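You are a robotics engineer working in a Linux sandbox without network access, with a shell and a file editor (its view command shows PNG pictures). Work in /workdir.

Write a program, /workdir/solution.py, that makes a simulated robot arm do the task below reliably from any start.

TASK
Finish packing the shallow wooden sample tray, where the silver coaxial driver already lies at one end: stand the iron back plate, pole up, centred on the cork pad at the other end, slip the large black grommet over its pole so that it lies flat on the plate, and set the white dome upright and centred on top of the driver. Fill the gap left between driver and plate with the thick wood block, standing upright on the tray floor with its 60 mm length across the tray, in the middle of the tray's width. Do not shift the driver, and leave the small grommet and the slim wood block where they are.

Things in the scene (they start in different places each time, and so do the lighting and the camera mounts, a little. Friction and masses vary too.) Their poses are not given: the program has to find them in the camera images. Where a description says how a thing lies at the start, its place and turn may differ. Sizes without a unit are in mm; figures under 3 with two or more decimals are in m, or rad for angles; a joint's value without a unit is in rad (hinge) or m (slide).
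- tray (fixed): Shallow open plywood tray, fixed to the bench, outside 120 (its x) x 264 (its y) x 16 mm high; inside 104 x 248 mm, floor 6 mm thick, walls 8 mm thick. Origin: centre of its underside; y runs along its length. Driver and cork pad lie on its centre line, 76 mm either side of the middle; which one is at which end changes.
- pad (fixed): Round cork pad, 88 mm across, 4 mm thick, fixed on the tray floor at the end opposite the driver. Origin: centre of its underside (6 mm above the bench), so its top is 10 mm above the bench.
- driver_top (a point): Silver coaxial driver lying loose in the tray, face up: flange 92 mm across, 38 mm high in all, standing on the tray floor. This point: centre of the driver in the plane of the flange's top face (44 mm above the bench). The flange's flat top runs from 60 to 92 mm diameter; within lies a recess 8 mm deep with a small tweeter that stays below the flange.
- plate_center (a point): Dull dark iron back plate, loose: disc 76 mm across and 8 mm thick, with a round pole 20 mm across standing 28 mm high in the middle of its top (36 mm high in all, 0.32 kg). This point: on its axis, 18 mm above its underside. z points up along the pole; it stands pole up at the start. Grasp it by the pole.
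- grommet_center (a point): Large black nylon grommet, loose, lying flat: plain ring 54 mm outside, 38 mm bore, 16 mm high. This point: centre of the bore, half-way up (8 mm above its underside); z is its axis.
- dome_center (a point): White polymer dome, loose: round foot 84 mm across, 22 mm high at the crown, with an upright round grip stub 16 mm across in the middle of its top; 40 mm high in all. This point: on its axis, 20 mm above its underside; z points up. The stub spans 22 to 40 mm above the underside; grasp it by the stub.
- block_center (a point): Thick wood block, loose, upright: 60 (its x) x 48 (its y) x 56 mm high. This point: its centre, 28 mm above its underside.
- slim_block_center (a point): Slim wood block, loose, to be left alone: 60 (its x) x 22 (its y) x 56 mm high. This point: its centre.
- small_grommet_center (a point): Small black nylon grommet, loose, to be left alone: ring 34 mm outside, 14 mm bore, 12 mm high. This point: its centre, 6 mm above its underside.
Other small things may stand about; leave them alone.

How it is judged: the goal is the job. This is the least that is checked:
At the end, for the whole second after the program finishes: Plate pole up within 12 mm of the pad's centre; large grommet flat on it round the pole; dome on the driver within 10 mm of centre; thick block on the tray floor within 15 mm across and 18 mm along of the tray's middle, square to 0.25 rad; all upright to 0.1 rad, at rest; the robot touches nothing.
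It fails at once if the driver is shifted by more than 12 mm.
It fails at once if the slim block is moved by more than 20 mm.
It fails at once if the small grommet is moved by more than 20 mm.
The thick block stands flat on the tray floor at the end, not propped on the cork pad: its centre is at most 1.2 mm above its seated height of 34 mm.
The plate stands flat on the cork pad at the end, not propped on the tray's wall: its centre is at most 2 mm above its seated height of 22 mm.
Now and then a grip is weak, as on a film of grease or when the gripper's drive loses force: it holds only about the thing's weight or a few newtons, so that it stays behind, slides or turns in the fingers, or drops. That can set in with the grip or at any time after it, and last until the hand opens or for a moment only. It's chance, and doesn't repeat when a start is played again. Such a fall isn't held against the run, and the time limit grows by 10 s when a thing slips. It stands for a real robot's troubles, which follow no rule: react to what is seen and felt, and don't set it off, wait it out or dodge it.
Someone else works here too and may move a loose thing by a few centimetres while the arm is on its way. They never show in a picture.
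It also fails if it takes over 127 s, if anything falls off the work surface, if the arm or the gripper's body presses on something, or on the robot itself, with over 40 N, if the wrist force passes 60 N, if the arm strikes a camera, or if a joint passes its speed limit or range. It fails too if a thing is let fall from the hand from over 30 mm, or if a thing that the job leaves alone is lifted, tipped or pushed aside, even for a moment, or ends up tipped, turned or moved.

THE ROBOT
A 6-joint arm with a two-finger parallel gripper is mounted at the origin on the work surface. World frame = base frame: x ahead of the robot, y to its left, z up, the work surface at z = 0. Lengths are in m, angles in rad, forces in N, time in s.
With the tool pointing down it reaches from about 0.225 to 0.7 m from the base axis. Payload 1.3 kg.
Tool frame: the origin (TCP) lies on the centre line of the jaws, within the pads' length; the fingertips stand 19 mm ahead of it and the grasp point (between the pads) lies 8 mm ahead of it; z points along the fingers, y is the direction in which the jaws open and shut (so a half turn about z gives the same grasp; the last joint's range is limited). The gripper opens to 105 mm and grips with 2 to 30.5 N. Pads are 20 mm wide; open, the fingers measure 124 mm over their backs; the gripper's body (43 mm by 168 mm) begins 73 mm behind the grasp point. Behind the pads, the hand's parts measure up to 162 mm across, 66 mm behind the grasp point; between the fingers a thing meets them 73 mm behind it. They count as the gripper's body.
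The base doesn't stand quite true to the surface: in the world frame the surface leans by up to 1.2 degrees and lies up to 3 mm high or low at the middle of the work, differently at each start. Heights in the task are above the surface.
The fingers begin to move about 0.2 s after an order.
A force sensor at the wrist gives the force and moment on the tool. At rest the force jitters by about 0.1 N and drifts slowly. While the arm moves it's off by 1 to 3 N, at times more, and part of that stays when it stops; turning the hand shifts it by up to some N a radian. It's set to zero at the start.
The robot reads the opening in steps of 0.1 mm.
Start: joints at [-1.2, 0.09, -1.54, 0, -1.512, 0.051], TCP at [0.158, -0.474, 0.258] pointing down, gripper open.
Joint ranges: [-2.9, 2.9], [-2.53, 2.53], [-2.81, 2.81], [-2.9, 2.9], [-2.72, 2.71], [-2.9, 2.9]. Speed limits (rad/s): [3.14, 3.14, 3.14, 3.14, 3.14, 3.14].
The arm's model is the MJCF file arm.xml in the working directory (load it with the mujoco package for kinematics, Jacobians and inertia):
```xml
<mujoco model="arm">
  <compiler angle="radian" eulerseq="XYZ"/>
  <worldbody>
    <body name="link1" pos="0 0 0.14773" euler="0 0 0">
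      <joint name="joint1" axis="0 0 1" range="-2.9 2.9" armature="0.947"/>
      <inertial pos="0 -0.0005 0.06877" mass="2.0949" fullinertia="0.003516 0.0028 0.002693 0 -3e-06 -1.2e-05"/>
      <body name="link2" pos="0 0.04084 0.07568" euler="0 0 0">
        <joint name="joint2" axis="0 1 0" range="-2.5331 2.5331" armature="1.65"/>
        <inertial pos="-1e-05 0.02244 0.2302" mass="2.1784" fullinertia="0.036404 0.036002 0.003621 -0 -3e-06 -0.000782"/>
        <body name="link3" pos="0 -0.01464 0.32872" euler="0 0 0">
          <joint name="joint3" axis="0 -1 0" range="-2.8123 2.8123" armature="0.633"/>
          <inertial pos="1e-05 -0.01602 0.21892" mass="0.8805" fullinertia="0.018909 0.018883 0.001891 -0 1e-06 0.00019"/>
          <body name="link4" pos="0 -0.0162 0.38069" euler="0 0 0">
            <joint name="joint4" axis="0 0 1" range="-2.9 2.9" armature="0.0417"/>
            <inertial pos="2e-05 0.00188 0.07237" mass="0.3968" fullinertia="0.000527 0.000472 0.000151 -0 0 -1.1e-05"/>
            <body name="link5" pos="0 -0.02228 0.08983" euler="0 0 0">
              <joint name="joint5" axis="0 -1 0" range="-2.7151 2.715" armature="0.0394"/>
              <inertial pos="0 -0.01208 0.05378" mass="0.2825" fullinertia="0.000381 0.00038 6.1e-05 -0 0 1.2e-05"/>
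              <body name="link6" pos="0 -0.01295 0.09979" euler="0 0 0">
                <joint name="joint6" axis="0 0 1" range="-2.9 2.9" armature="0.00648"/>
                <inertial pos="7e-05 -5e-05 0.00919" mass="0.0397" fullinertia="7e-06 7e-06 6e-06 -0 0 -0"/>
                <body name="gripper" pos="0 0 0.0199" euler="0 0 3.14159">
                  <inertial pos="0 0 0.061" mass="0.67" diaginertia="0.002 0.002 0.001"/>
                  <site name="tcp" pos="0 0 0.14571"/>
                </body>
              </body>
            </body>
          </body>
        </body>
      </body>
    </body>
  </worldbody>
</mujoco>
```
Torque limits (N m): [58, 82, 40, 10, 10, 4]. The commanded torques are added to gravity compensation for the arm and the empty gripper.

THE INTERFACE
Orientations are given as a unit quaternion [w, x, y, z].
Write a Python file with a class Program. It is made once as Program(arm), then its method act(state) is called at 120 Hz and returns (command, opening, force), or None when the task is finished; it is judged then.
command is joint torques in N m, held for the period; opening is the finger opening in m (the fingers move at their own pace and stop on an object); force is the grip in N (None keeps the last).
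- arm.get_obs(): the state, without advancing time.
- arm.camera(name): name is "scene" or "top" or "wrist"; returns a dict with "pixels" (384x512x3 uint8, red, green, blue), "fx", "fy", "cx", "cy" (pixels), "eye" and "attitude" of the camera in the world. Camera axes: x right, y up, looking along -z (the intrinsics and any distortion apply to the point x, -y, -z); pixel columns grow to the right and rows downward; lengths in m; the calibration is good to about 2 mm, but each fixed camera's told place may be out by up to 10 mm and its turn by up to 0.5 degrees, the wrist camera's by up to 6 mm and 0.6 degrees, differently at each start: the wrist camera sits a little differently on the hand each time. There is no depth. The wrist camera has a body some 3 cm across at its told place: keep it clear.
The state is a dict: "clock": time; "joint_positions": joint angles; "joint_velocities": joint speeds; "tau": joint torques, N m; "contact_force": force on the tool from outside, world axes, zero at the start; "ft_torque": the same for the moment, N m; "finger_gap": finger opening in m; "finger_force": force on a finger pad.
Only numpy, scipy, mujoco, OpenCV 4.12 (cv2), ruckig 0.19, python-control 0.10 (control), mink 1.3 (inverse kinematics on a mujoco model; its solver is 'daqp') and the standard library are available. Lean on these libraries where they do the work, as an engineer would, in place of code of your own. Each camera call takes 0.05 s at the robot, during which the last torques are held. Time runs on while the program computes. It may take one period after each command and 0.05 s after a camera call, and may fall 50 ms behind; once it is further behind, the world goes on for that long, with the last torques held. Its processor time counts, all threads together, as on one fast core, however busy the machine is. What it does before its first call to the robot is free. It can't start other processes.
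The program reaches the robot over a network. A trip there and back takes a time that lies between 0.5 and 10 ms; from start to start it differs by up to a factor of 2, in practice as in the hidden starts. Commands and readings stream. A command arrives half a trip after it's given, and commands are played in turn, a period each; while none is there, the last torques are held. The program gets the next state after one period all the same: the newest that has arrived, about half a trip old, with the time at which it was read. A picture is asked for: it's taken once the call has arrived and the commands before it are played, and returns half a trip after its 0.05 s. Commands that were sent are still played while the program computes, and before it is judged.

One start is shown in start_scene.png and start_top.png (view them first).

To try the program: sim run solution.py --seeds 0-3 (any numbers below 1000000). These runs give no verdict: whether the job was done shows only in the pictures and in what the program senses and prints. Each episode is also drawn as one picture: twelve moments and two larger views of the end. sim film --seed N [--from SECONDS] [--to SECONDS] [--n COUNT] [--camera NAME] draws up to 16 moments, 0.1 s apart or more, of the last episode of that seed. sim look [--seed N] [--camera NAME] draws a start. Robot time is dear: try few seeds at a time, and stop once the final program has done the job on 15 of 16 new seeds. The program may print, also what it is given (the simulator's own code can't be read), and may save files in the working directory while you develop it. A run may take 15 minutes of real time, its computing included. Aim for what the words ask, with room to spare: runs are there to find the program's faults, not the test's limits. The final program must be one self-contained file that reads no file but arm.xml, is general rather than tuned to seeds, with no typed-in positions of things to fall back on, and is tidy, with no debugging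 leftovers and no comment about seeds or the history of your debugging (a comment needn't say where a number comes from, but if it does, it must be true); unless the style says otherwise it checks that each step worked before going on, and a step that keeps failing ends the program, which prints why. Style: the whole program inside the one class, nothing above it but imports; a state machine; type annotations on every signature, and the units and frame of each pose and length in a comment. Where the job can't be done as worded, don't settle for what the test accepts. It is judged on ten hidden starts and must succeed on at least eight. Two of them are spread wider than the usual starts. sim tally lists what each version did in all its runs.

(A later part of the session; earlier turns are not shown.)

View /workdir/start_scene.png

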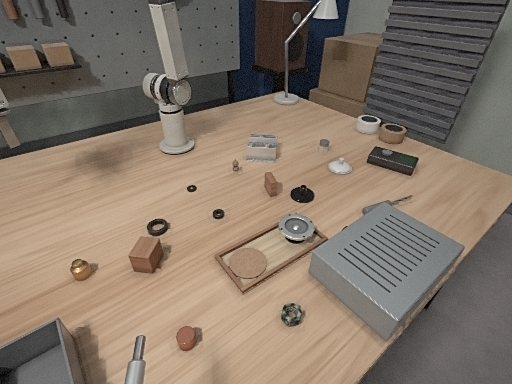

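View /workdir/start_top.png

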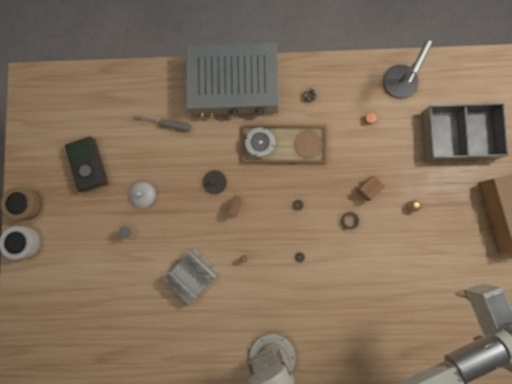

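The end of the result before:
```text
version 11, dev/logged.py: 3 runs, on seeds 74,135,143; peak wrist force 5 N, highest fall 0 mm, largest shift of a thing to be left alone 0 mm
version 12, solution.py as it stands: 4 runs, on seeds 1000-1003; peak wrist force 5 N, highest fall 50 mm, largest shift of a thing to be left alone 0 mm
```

```bash
cd /workdir && sim film --seed 1003 --from 41.5 --to 44.5 --n 16 --camera wrist; sim run solution.py --seeds 1004-1007; sim tally | tail -1
```

```text
picture: /workdir/pics/part_0_1003.png
seed 1004: ran (60.12 s, 0.82 s of it while the program computed)
  peaks (forces smoothed over 0.04 s; joint_speed as a share of its limit): {'wrist_N': 4.33, 'joint_speed': 0.65}; upsets: ['plate was moved 32 mm at 6.4 s']
  printed:
      58.8 s  the tray is packed; mm off centre: plate 0.5, grommet 0.0, dome 0.7, block 0.1
seed 1005: ran (60.43 s, 0.46 s of it while the program computed)
  peaks (forces smoothed over 0.04 s; joint_speed as a share of its limit): {'wrist_N': 3.78, 'joint_speed': 0.61}
  printed:
      59.1 s  the tray is packed; mm off centre: plate 0.9, grommet 1.6, dome 0.7, block 0.4
seed 1006: ran (58.27 s, 0.23 s of it while the program computed)
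  peaks (forces smoothed over 0.04 s; joint_speed as a share of its limit): {'wrist_N': 5.02, 'joint_speed': 0.65}; upsets: ['plate was moved 27 mm at 9.2 s']
  printed:
      57.0 s  the tray is packed; mm off centre: plate 0.3, grommet 2.2, dome 0.7, block 0.3
seed 1007: ran (59.65 s, 0.58 s of it while the program computed)
  peaks (forces smoothed over 0.04 s; joint_speed as a share of its limit): {'wrist_N': 4.91, 'joint_speed': 0.63}; upsets: ['plate was moved 19 mm at 6.3 s']
  printed:
      58.3 s  the tray is packed; mm off centre: plate 0.6, grommet 1.4, dome 1.0, block 1.2
seed 1004 drawn, picture: /workdir/pics/film_29_1004.png
seed 1005 drawn, picture: /workdir/pics/film_29_1005.png
seed 1006 drawn, picture: /workdir/pics/film_29_1006.png
seed 1007 drawn, picture: /workdir/pics/film_29_1007.png
4 run
version 12, solution.py as it stands: 8 runs, on seeds 1000-1007; peak wrist force 5 N, highest fall 50 mm, largest shift of a thing to be left alone 0 mm
```

View /workdir/pics/part_0_1003.png

View /workdir/pics/film_29_1004.png

View /workdir/pics/film_29_1005.png

View /workdir/pics/film_29_1006.png

View /workdir/pics/film_29_1007.png

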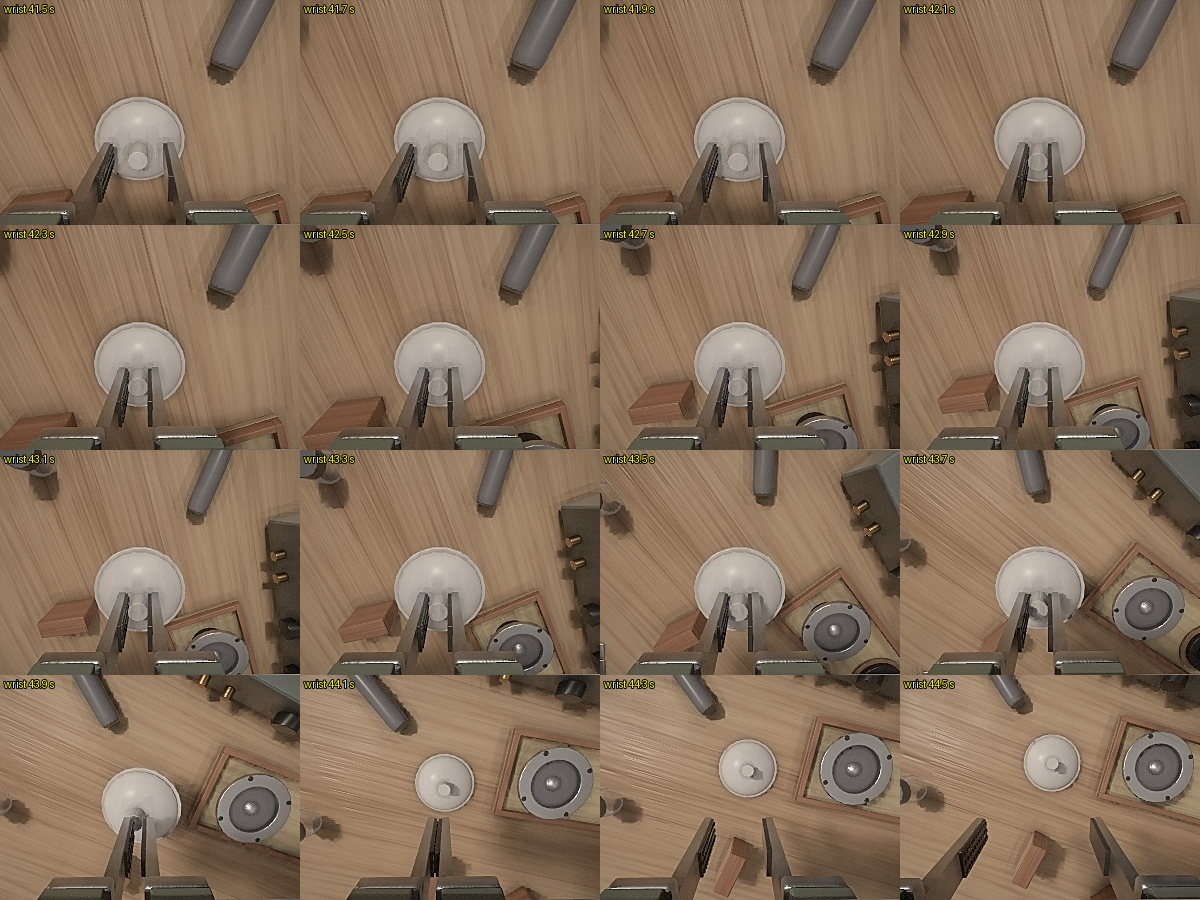

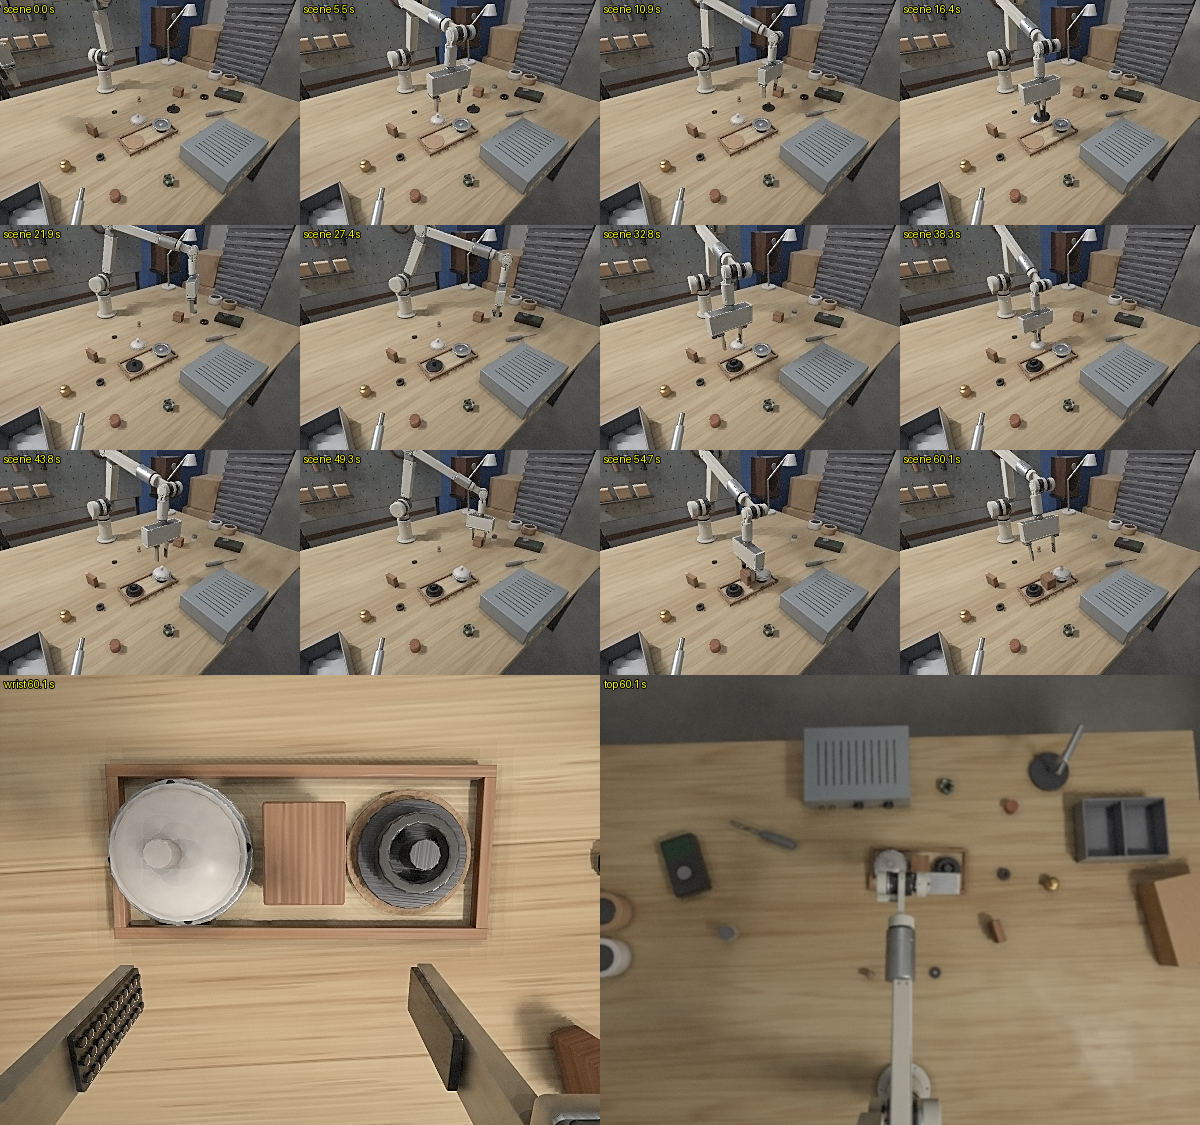

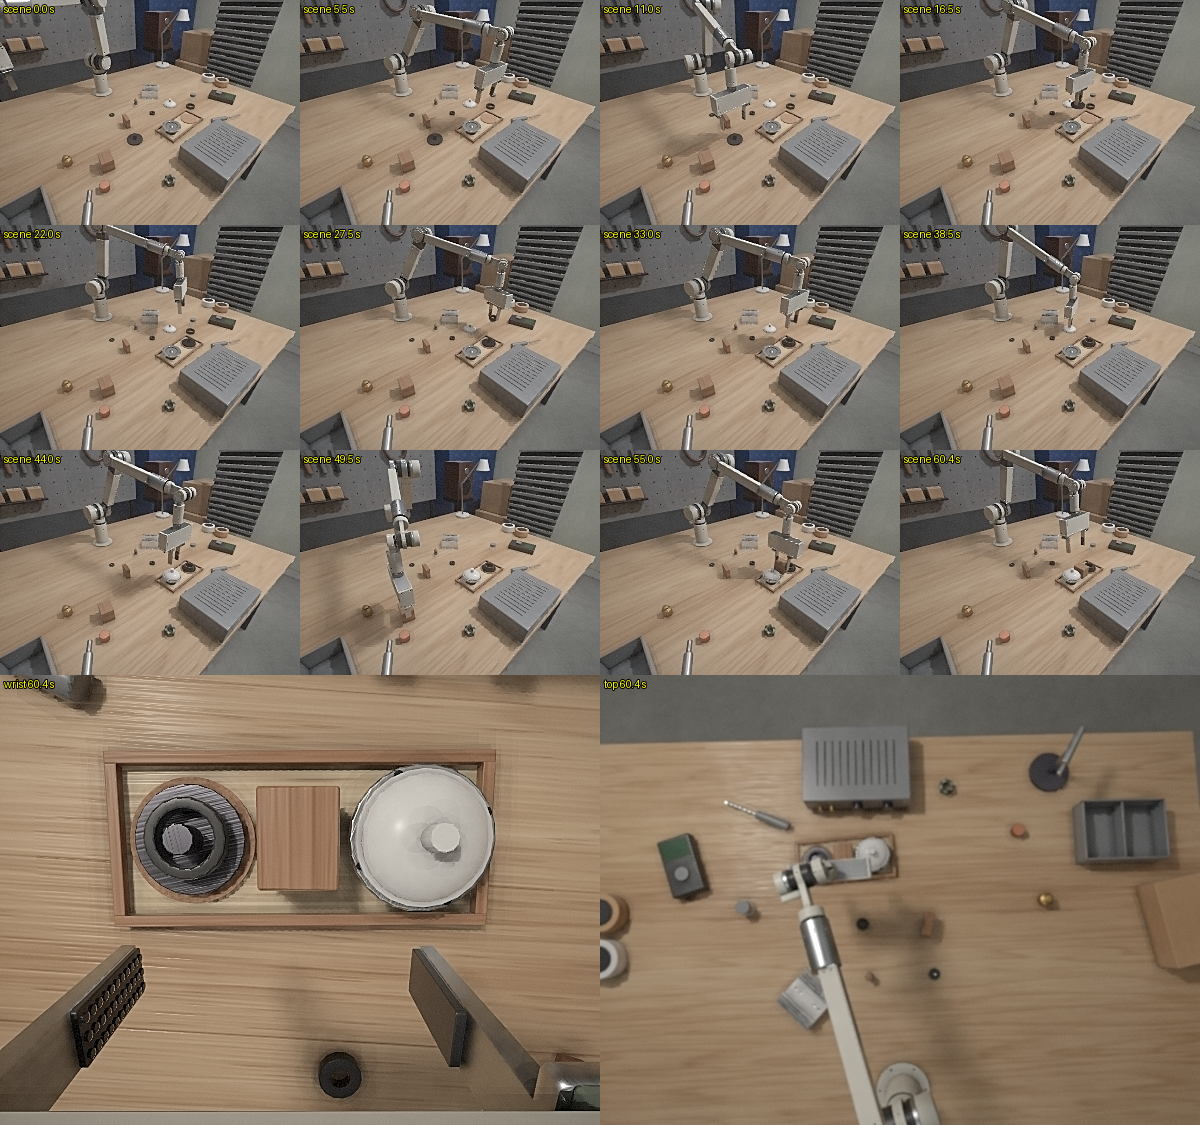

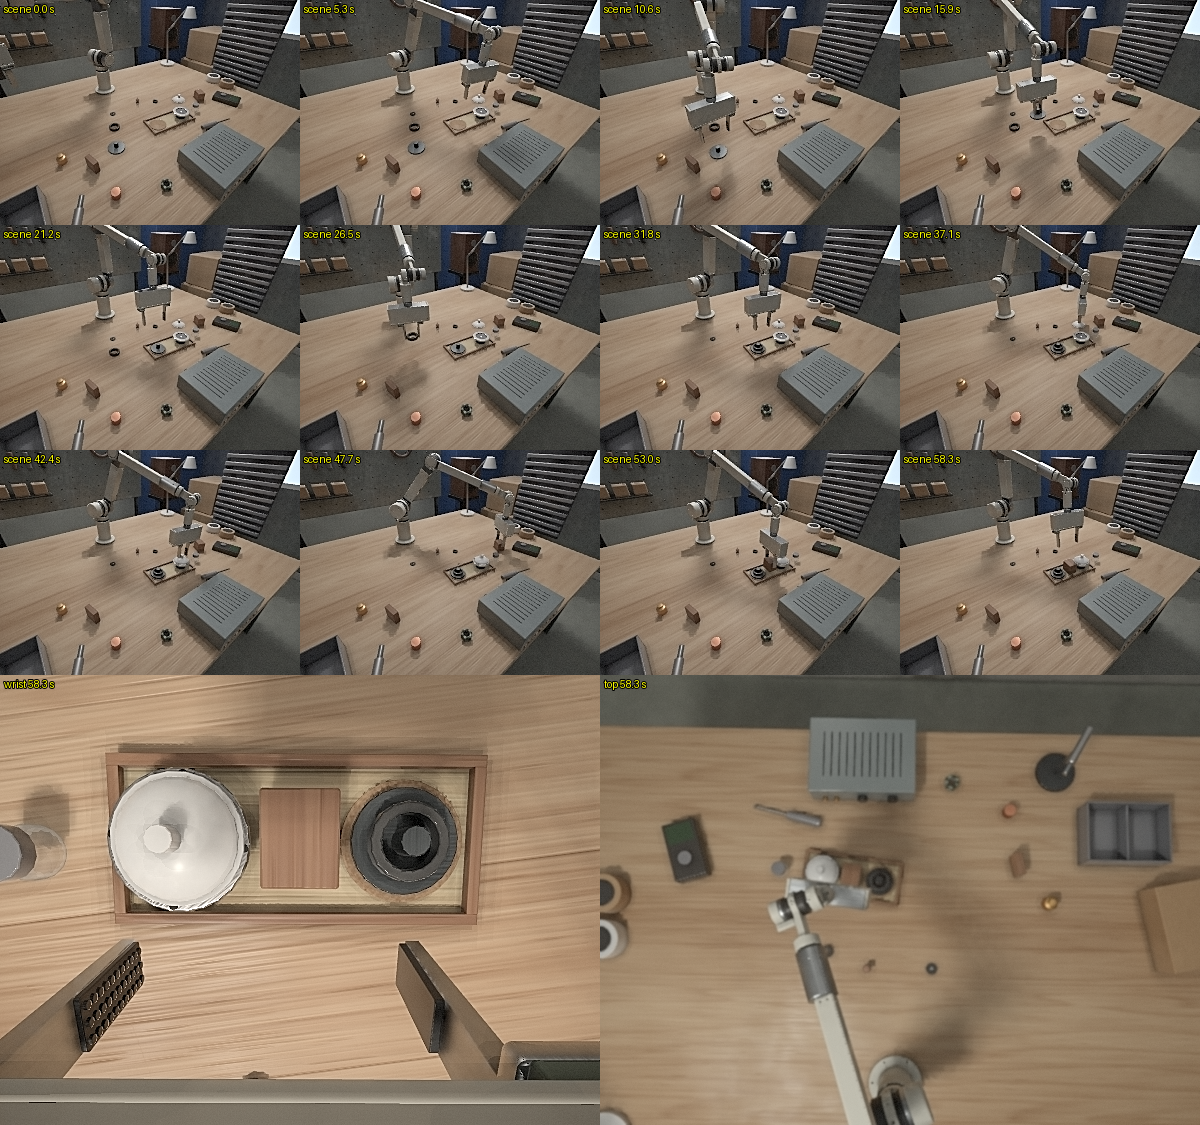

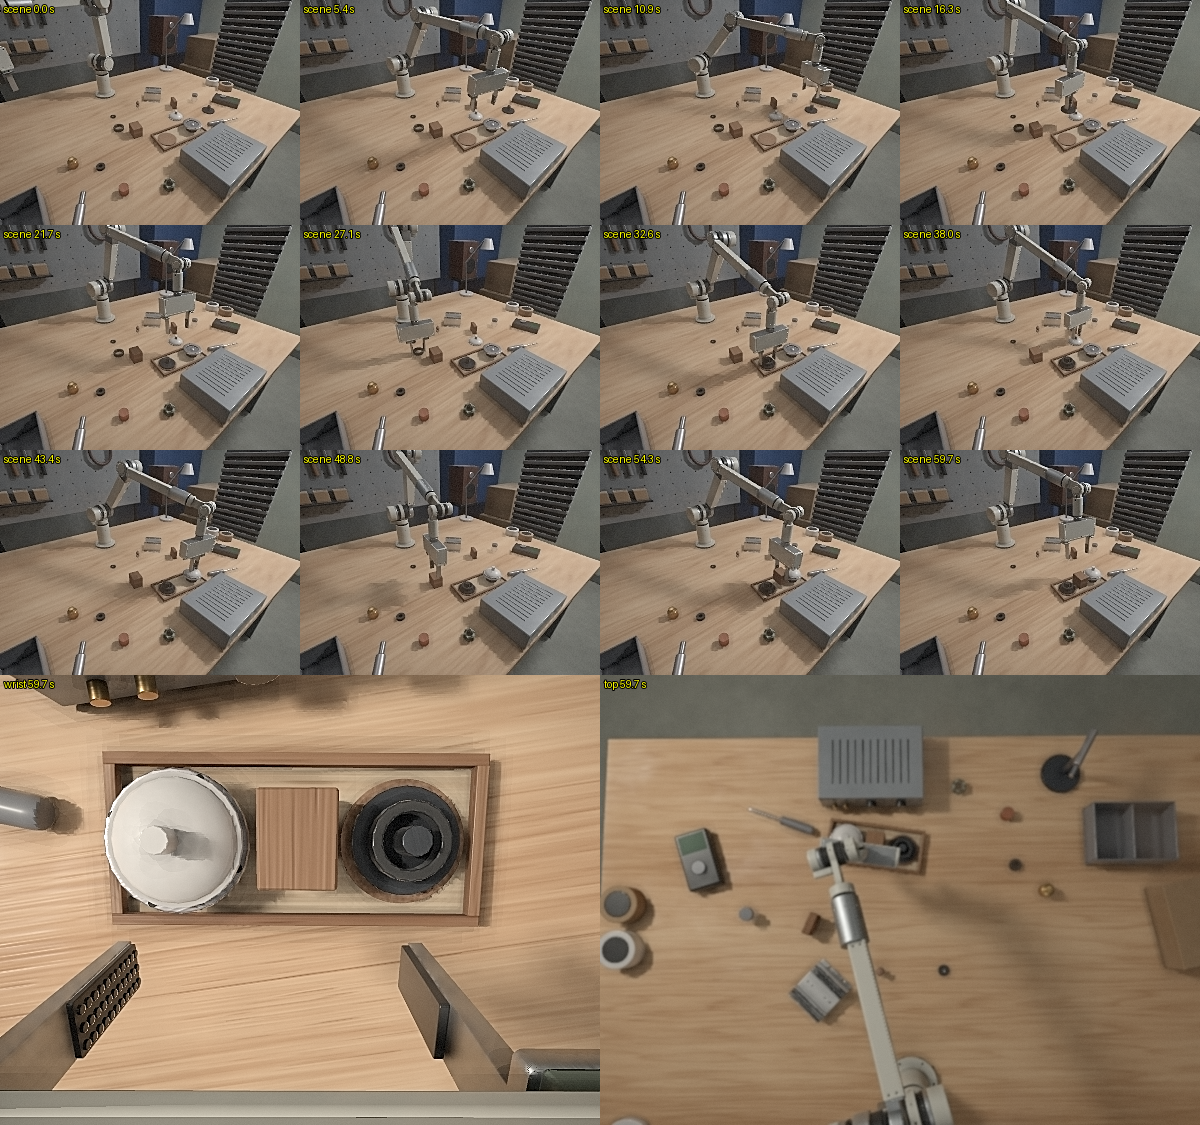

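```bash
cd /workdir && sim run solution.py --seeds 1008-1011; sim tally | tail -1
```

```text
seed 1008: ran (60.28 s, 0.49 s of it while the program computed)
  peaks (forces smoothed over 0.04 s; joint_speed as a share of its limit): {'wrist_N': 4.88, 'joint_speed': 0.61}; upsets: ['plate was moved 19 mm at 2.0 s']
  printed:
      59.0 s  the tray is packed; mm off centre: plate 0.6, grommet 0.7, dome 0.7, block 0.5
seed 1009: ran (59.32 s, 0.42 s of it while the program computed)
  peaks (forces smoothed over 0.04 s; joint_speed as a share of its limit): {'wrist_N': 4.85, 'joint_speed': 0.64}; upsets: ['plate was moved 32 mm at 3.9 s']
  printed:
      58.0 s  the tray is packed; mm off centre: plate 0.7, grommet 1.4, dome 0.7, block 0.6
seed 1010: ran (59.21 s, 0.49 s of it while the program computed)
  peaks (forces smoothed over 0.04 s; joint_speed as a share of its limit): {'wrist_N': 4.42, 'joint_speed': 0.64}
  printed:
      57.9 s  the tray is packed; mm off centre: plate 0.2, grommet 0.7, dome 1.0, block 0.4
seed 1011: ran (58.82 s, 0.38 s of it while the program computed)
  peaks (forces smoothed over 0.04 s; joint_speed as a share of its limit): {'wrist_N': 4.55, 'joint_speed': 0.66}; upsets: ['plate was moved 32 mm at 5.8 s']
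  printed:
      57.5 s  the tray is packed; mm off centre: plate 0.4, grommet 0.0, dome 1.0, block 0.1
seed 1008 drawn, picture: /workdir/pics/film_33_1008.png
seed 1009 drawn, picture: /workdir/pics/film_33_1009.png
seed 1010 drawn, picture: /workdir/pics/film_33_1010.png
seed 1011 drawn, picture: /workdir/pics/film_33_1011.png
4 run
version 12, solution.py as it stands: 12 runs, on seeds 1000-1011; peak wrist force 5 N, highest fall 50 mm, largest shift of a thing to be left alone 0 mm
```

View /workdir/pics/film_33_1008.png

View /workdir/pics/film_33_1009.png

View /workdir/pics/film_33_1010.png

View /workdir/pics/film_33_1011.png

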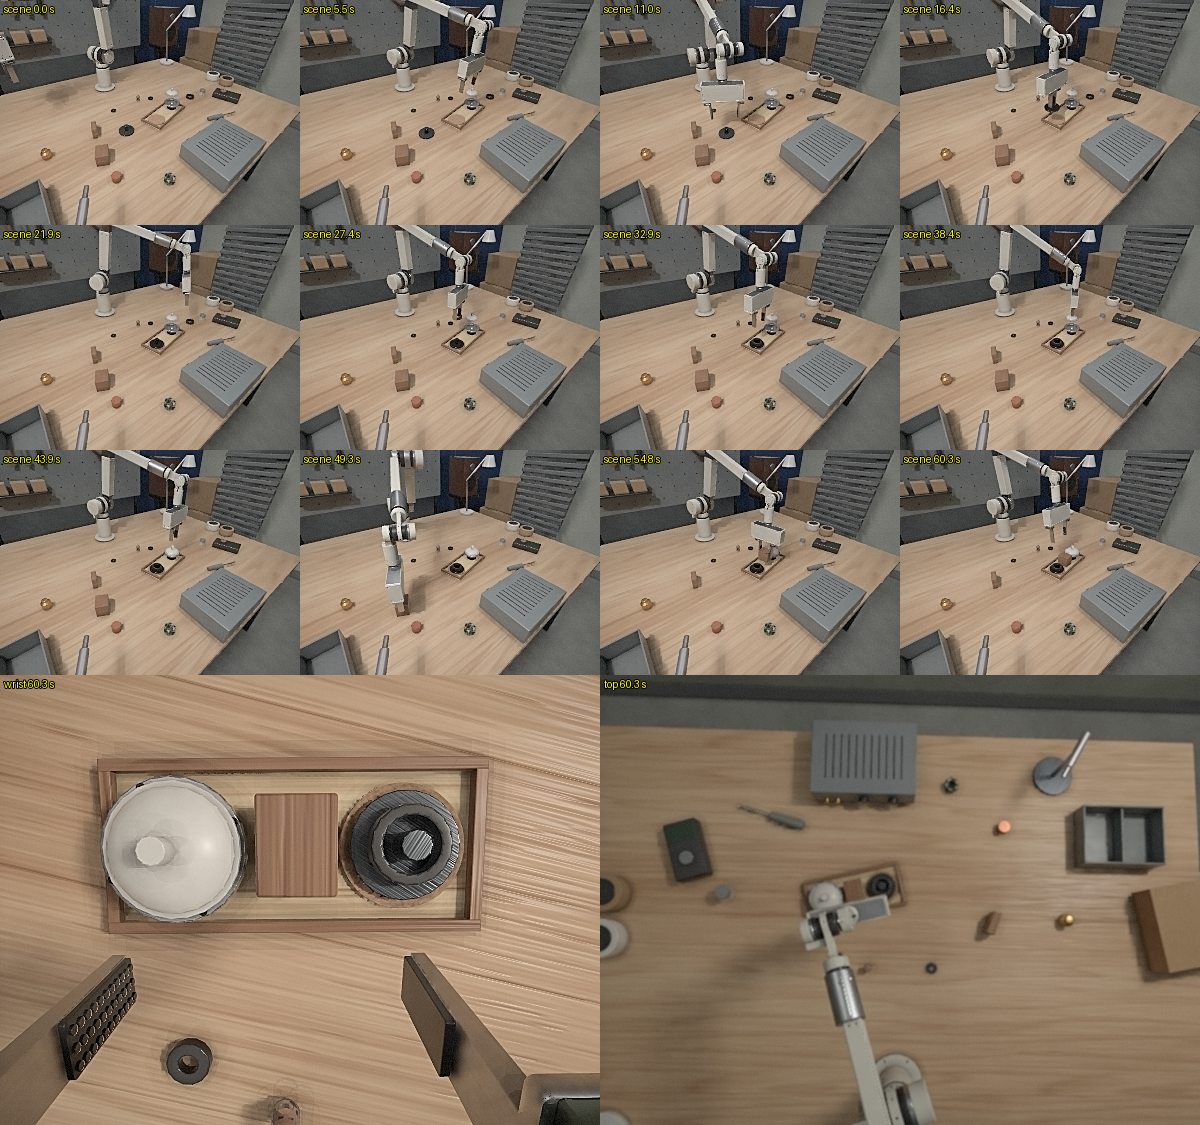

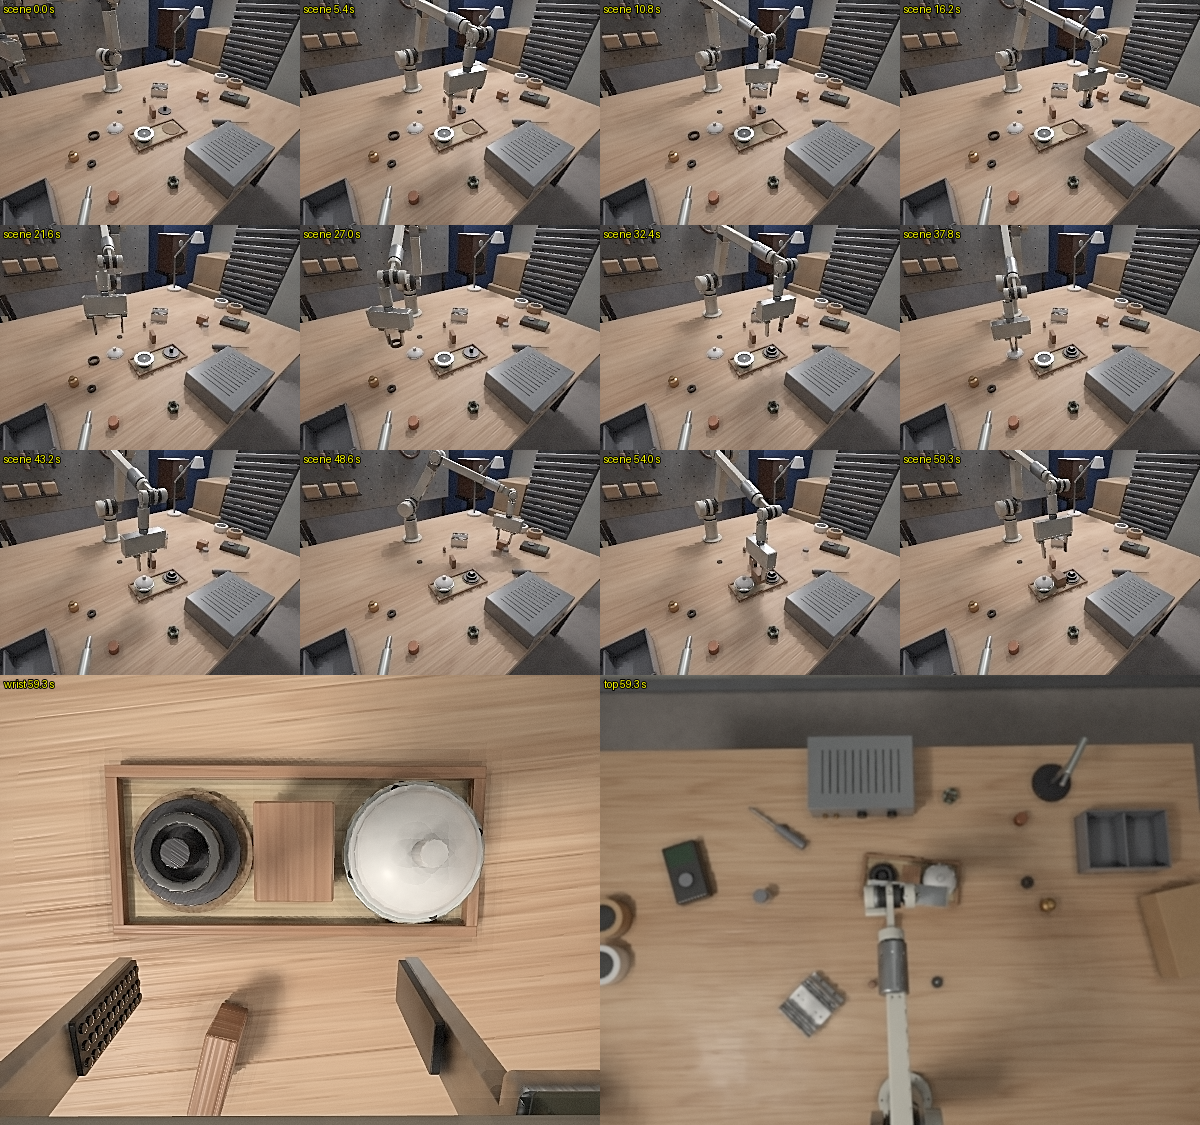

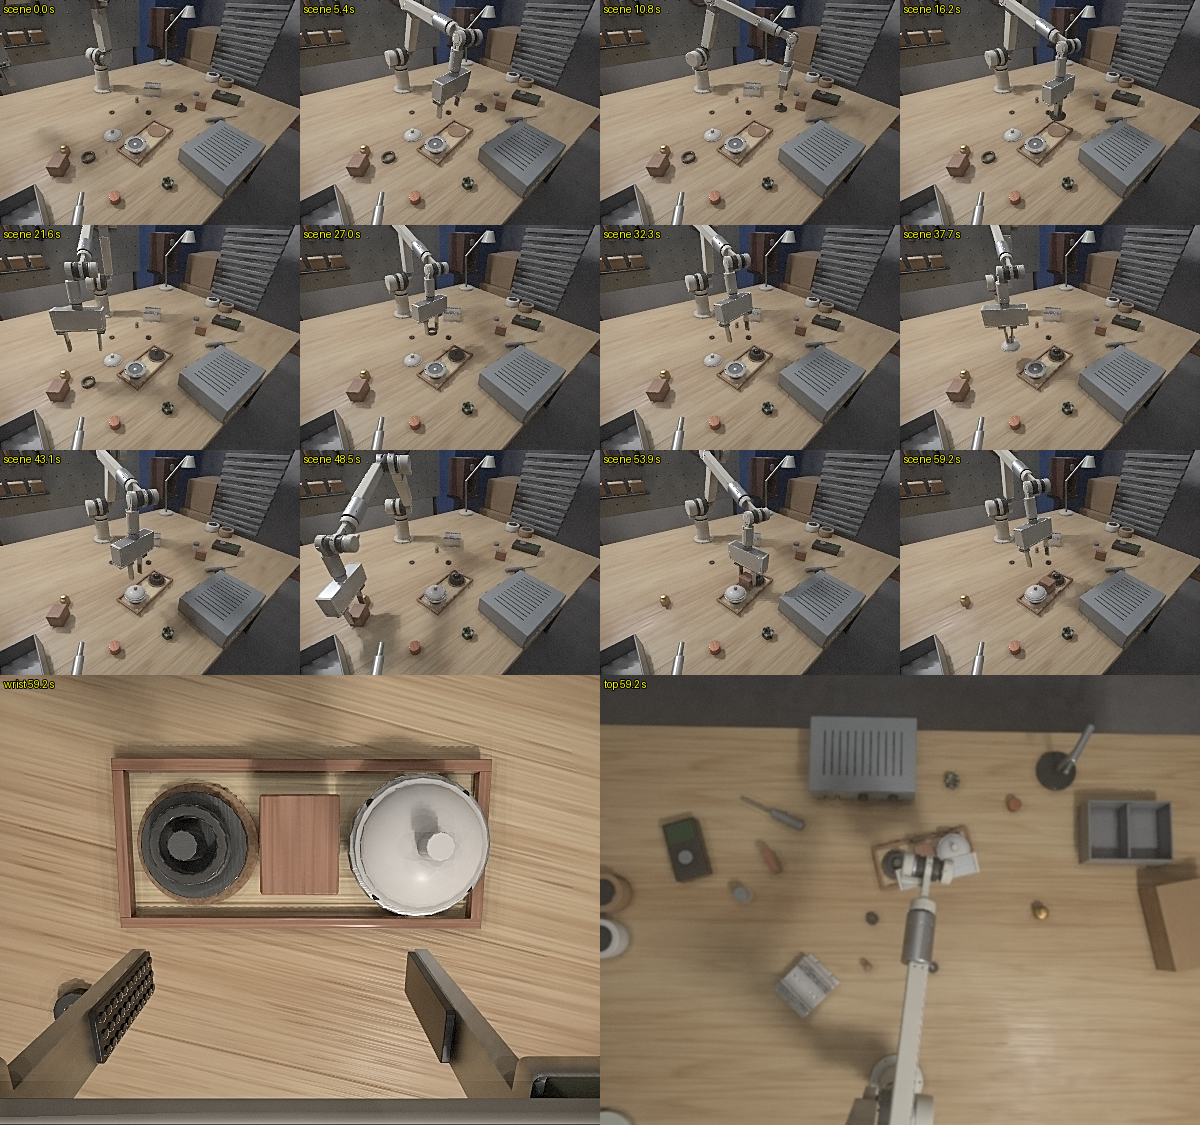

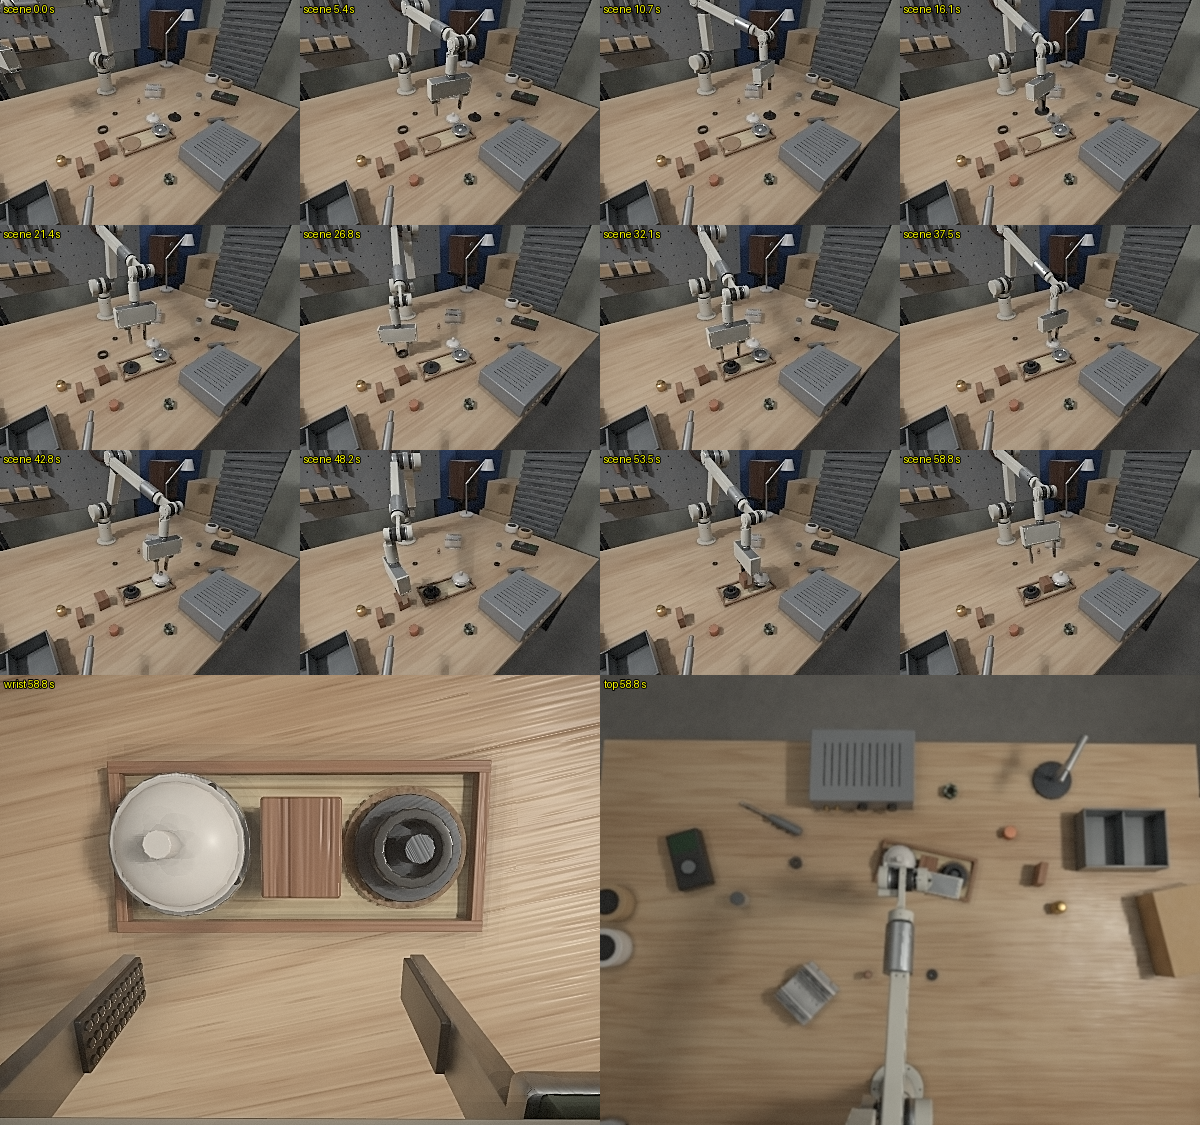

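```bash
cd /workdir && sim run solution.py --seeds 1012-1015; sim tally | tail -1; md5sum solution.py
```

```text
seed 1012: ran (60.9 s, 0.3 s of it while the program computed)
  peaks (forces smoothed over 0.04 s; joint_speed as a share of its limit): {'wrist_N': 4.58, 'joint_speed': 0.61}
  printed:
      59.6 s  the tray is packed; mm off centre: plate 0.2, grommet 0.7, dome 1.6, block 0.5
seed 1013: ran (60.33 s, 0.4 s of it while the program computed)
  peaks (forces smoothed over 0.04 s; joint_speed as a share of its limit): {'wrist_N': 4.61, 'joint_speed': 0.64}; upsets: ['plate was moved 30 mm at 3.8 s']
  printed:
      59.0 s  the tray is packed; mm off centre: plate 0.7, grommet 1.4, dome 2.1, block 0.6
seed 1014: ran (60.14 s, 0.44 s of it while the program computed)
  peaks (forces smoothed over 0.04 s; joint_speed as a share of its limit): {'wrist_N': 3.68, 'joint_speed': 0.62}
  printed:
      58.8 s  the tray is packed; mm off centre: plate 0.2, grommet 6.5, dome 0.7, block 0.4
seed 1015: ran (58.9 s, 0.4 s of it while the program computed)
  peaks (forces smoothed over 0.04 s; joint_speed as a share of its limit): {'wrist_N': 4.16, 'joint_speed': 0.64}; upsets: ['plate was moved 29 mm at 2.1 s']
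  printed:
      57.6 s  the tray is packed; mm off centre: plate 1.1, grommet 1.4, dome 0.0, block 0.4
seed 1012 drawn, picture: /workdir/pics/film_37_1012.png
seed 1013 drawn, picture: /workdir/pics/film_37_1013.png
seed 1014 drawn, picture: /workdir/pics/film_37_1014.png
seed 1015 drawn, picture: /workdir/pics/film_37_1015.png
4 run
version 12, solution.py as it stands: 16 runs, on seeds 1000-1015; peak wrist force 5 N, highest fall 50 mm, largest shift of a thing to be left alone 0 mm
ec80848cc68dd367e04d2ded7bb11c01  solution.py
```

View /workdir/pics/film_37_1012.png

View /workdir/pics/film_37_1013.png

View /workdir/pics/film_37_1014.png

View /workdir/pics/film_37_1015.png

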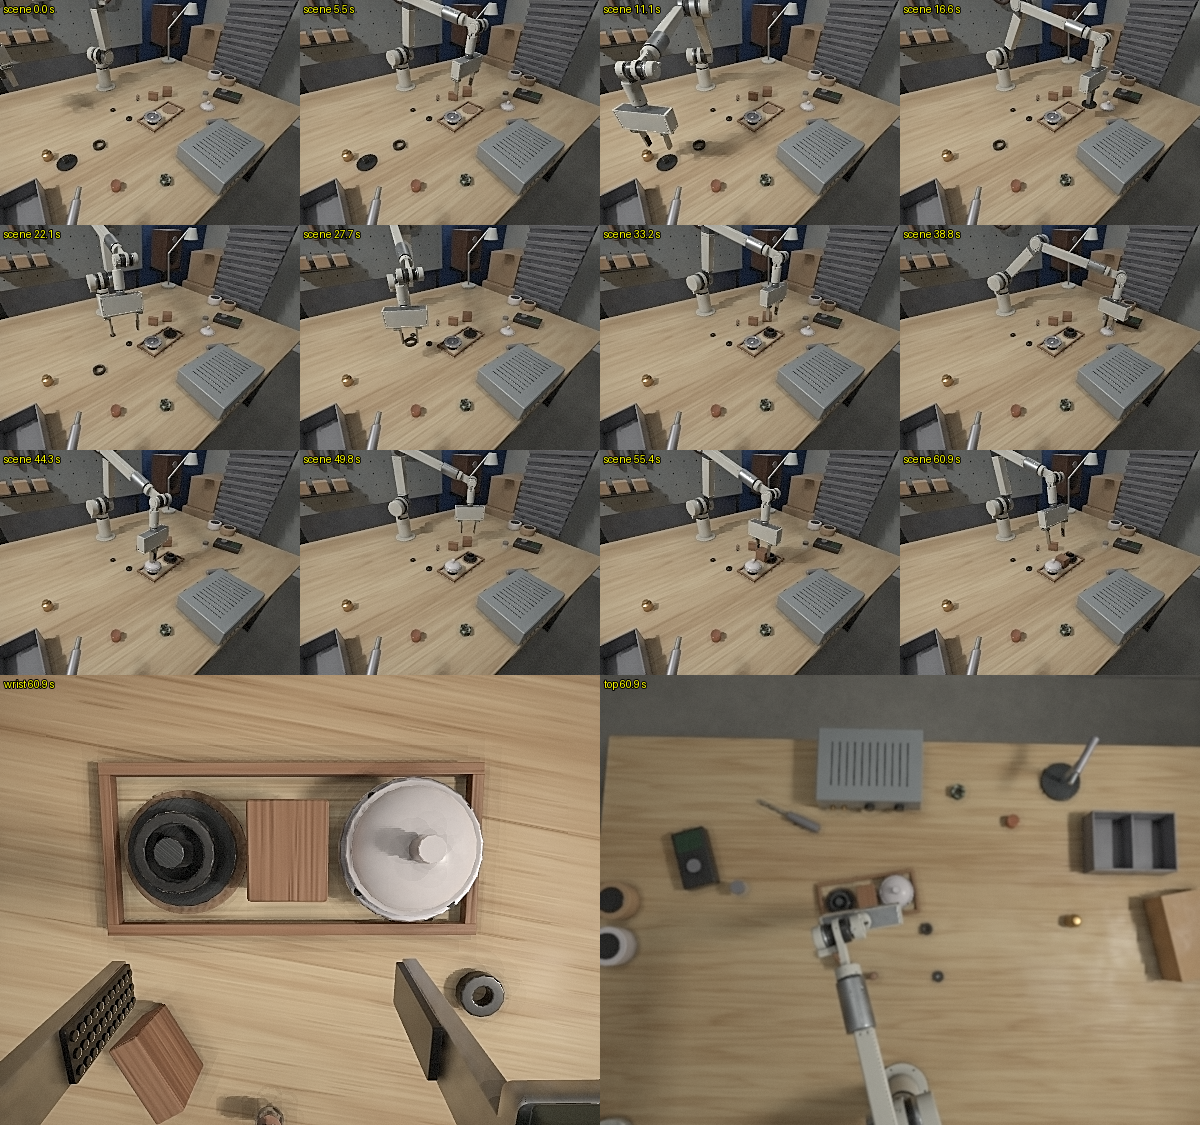

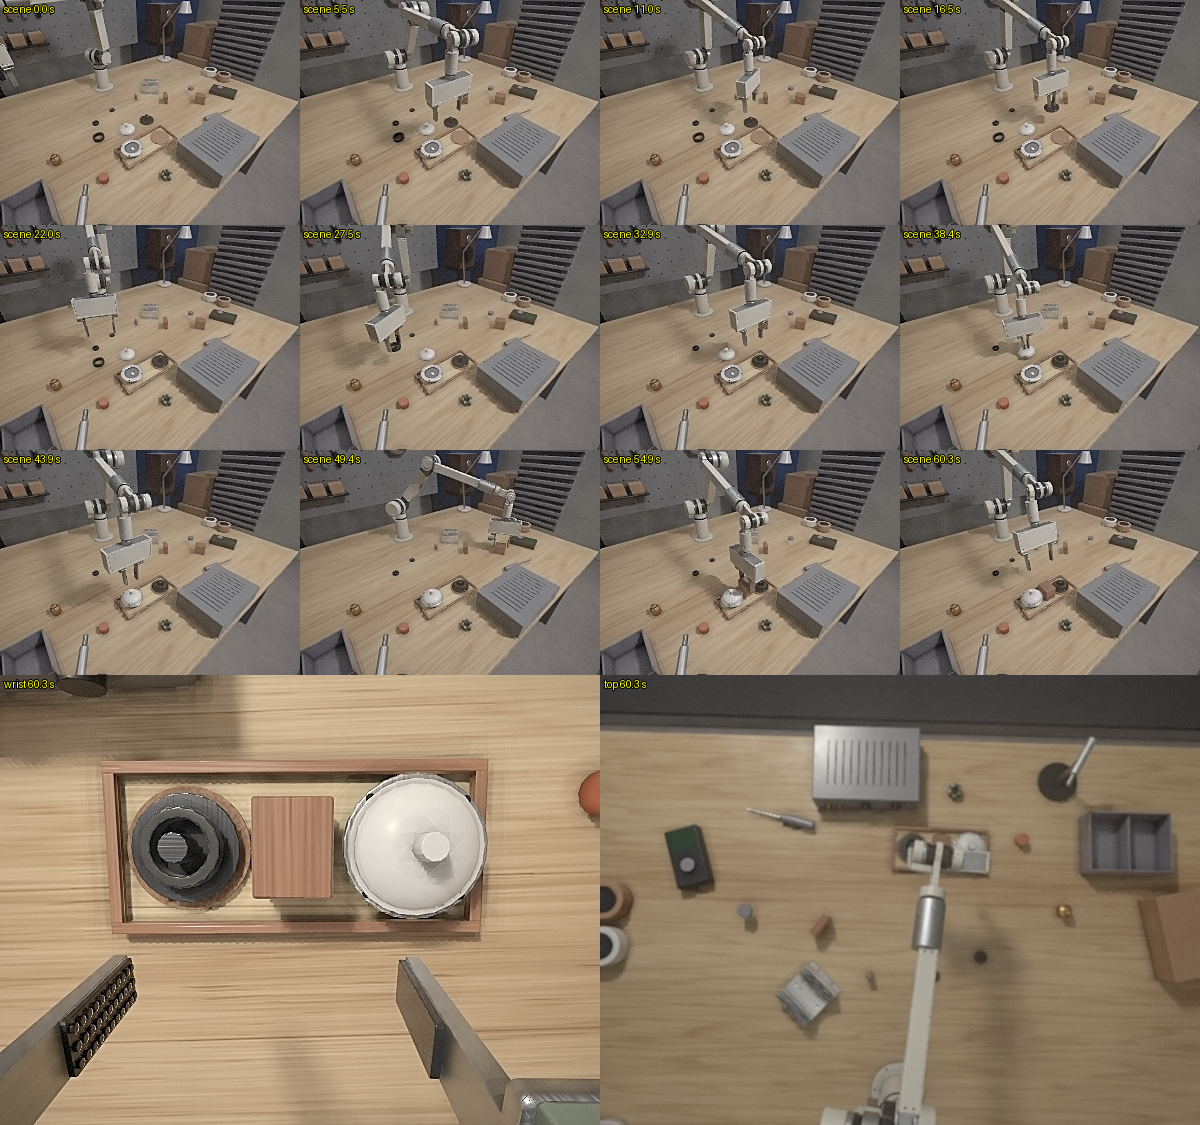

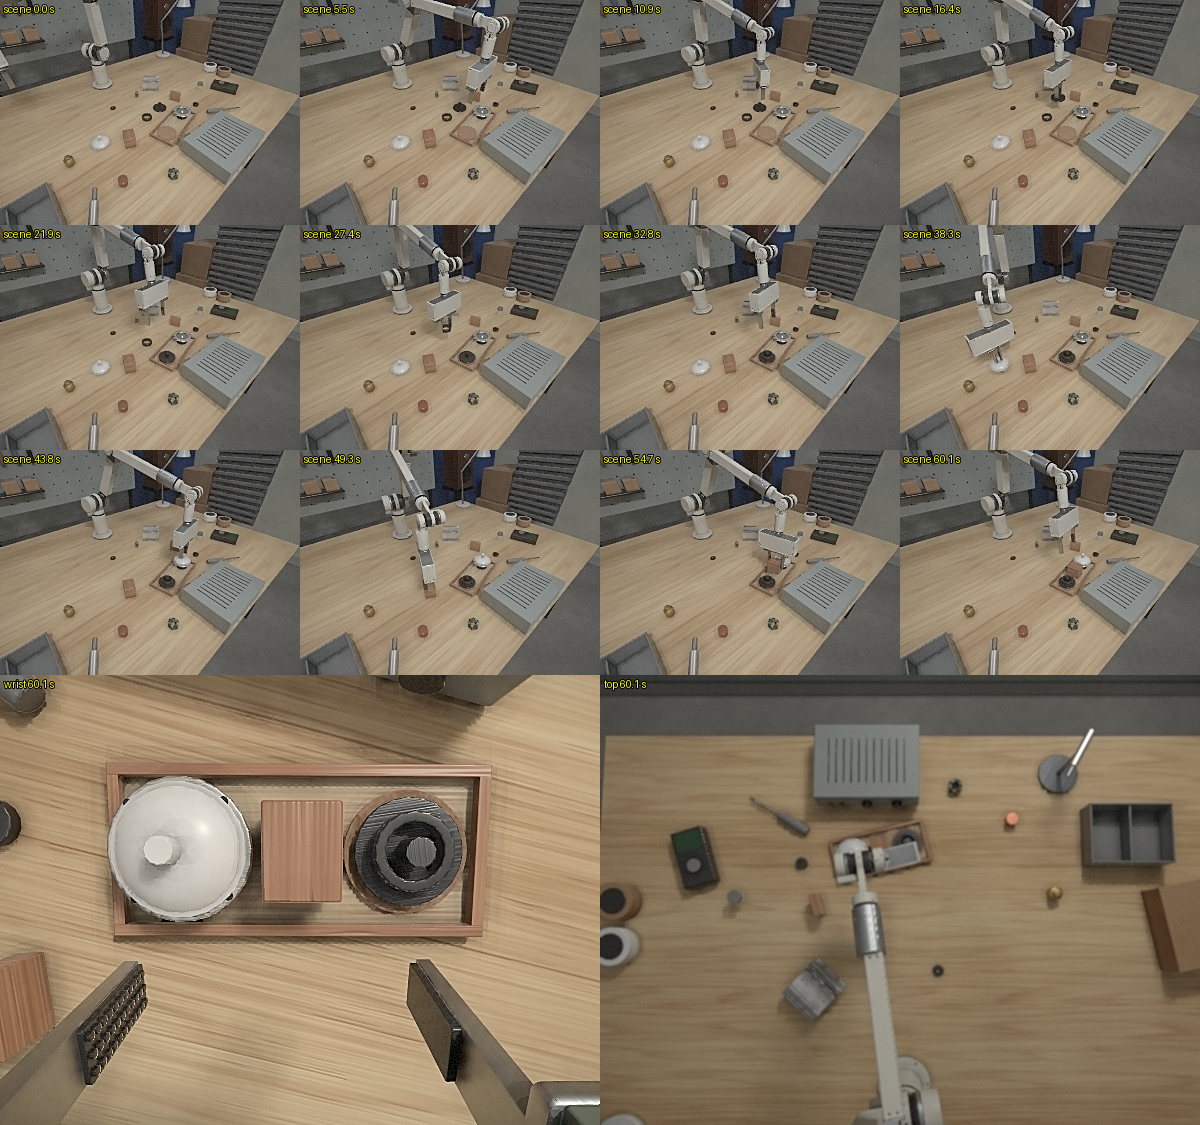

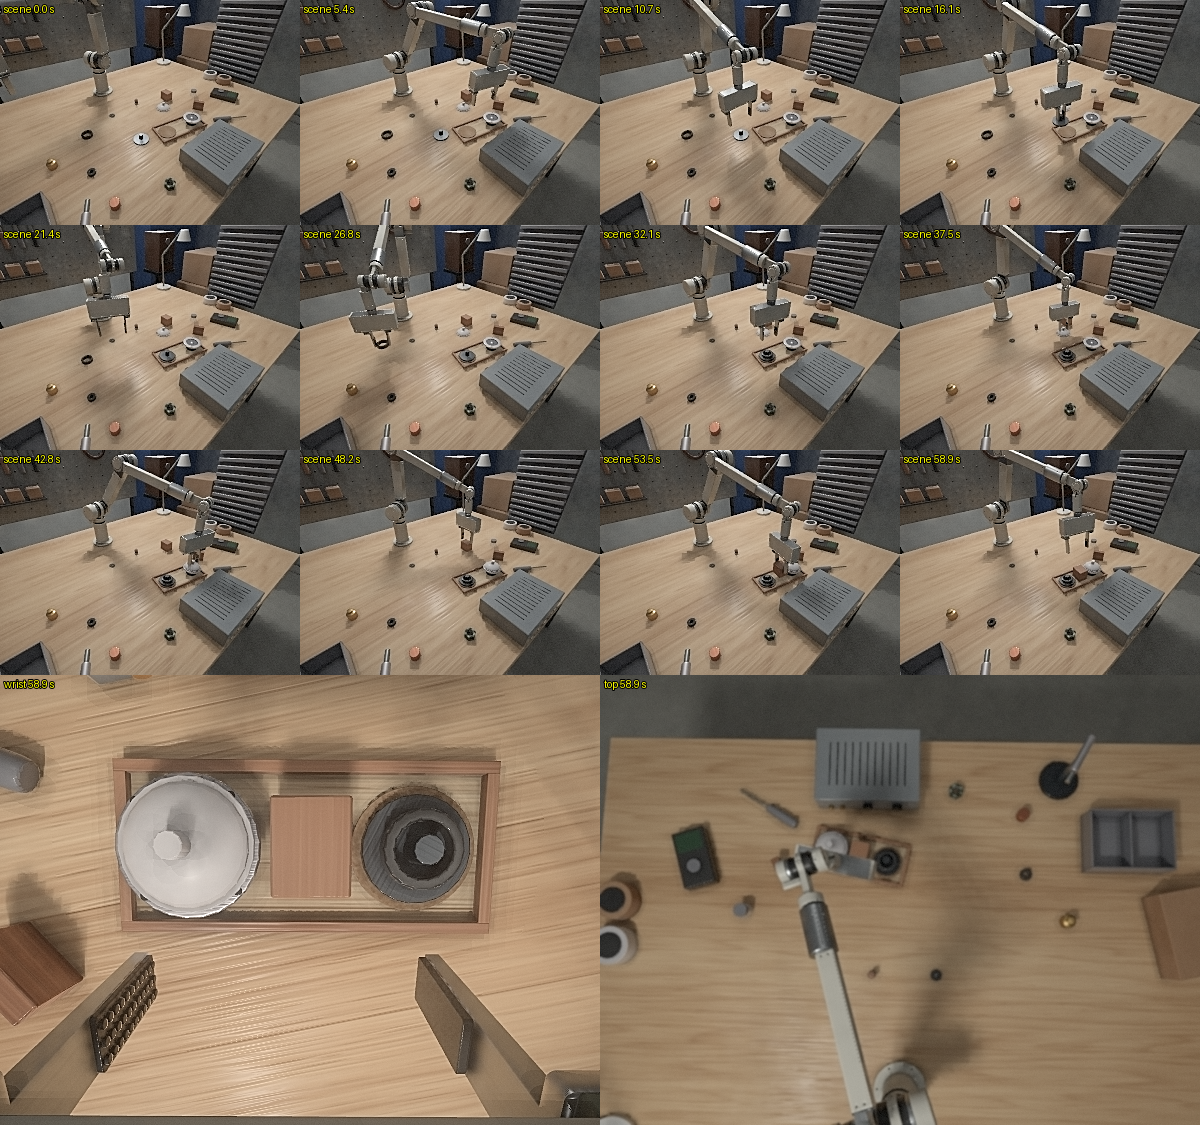

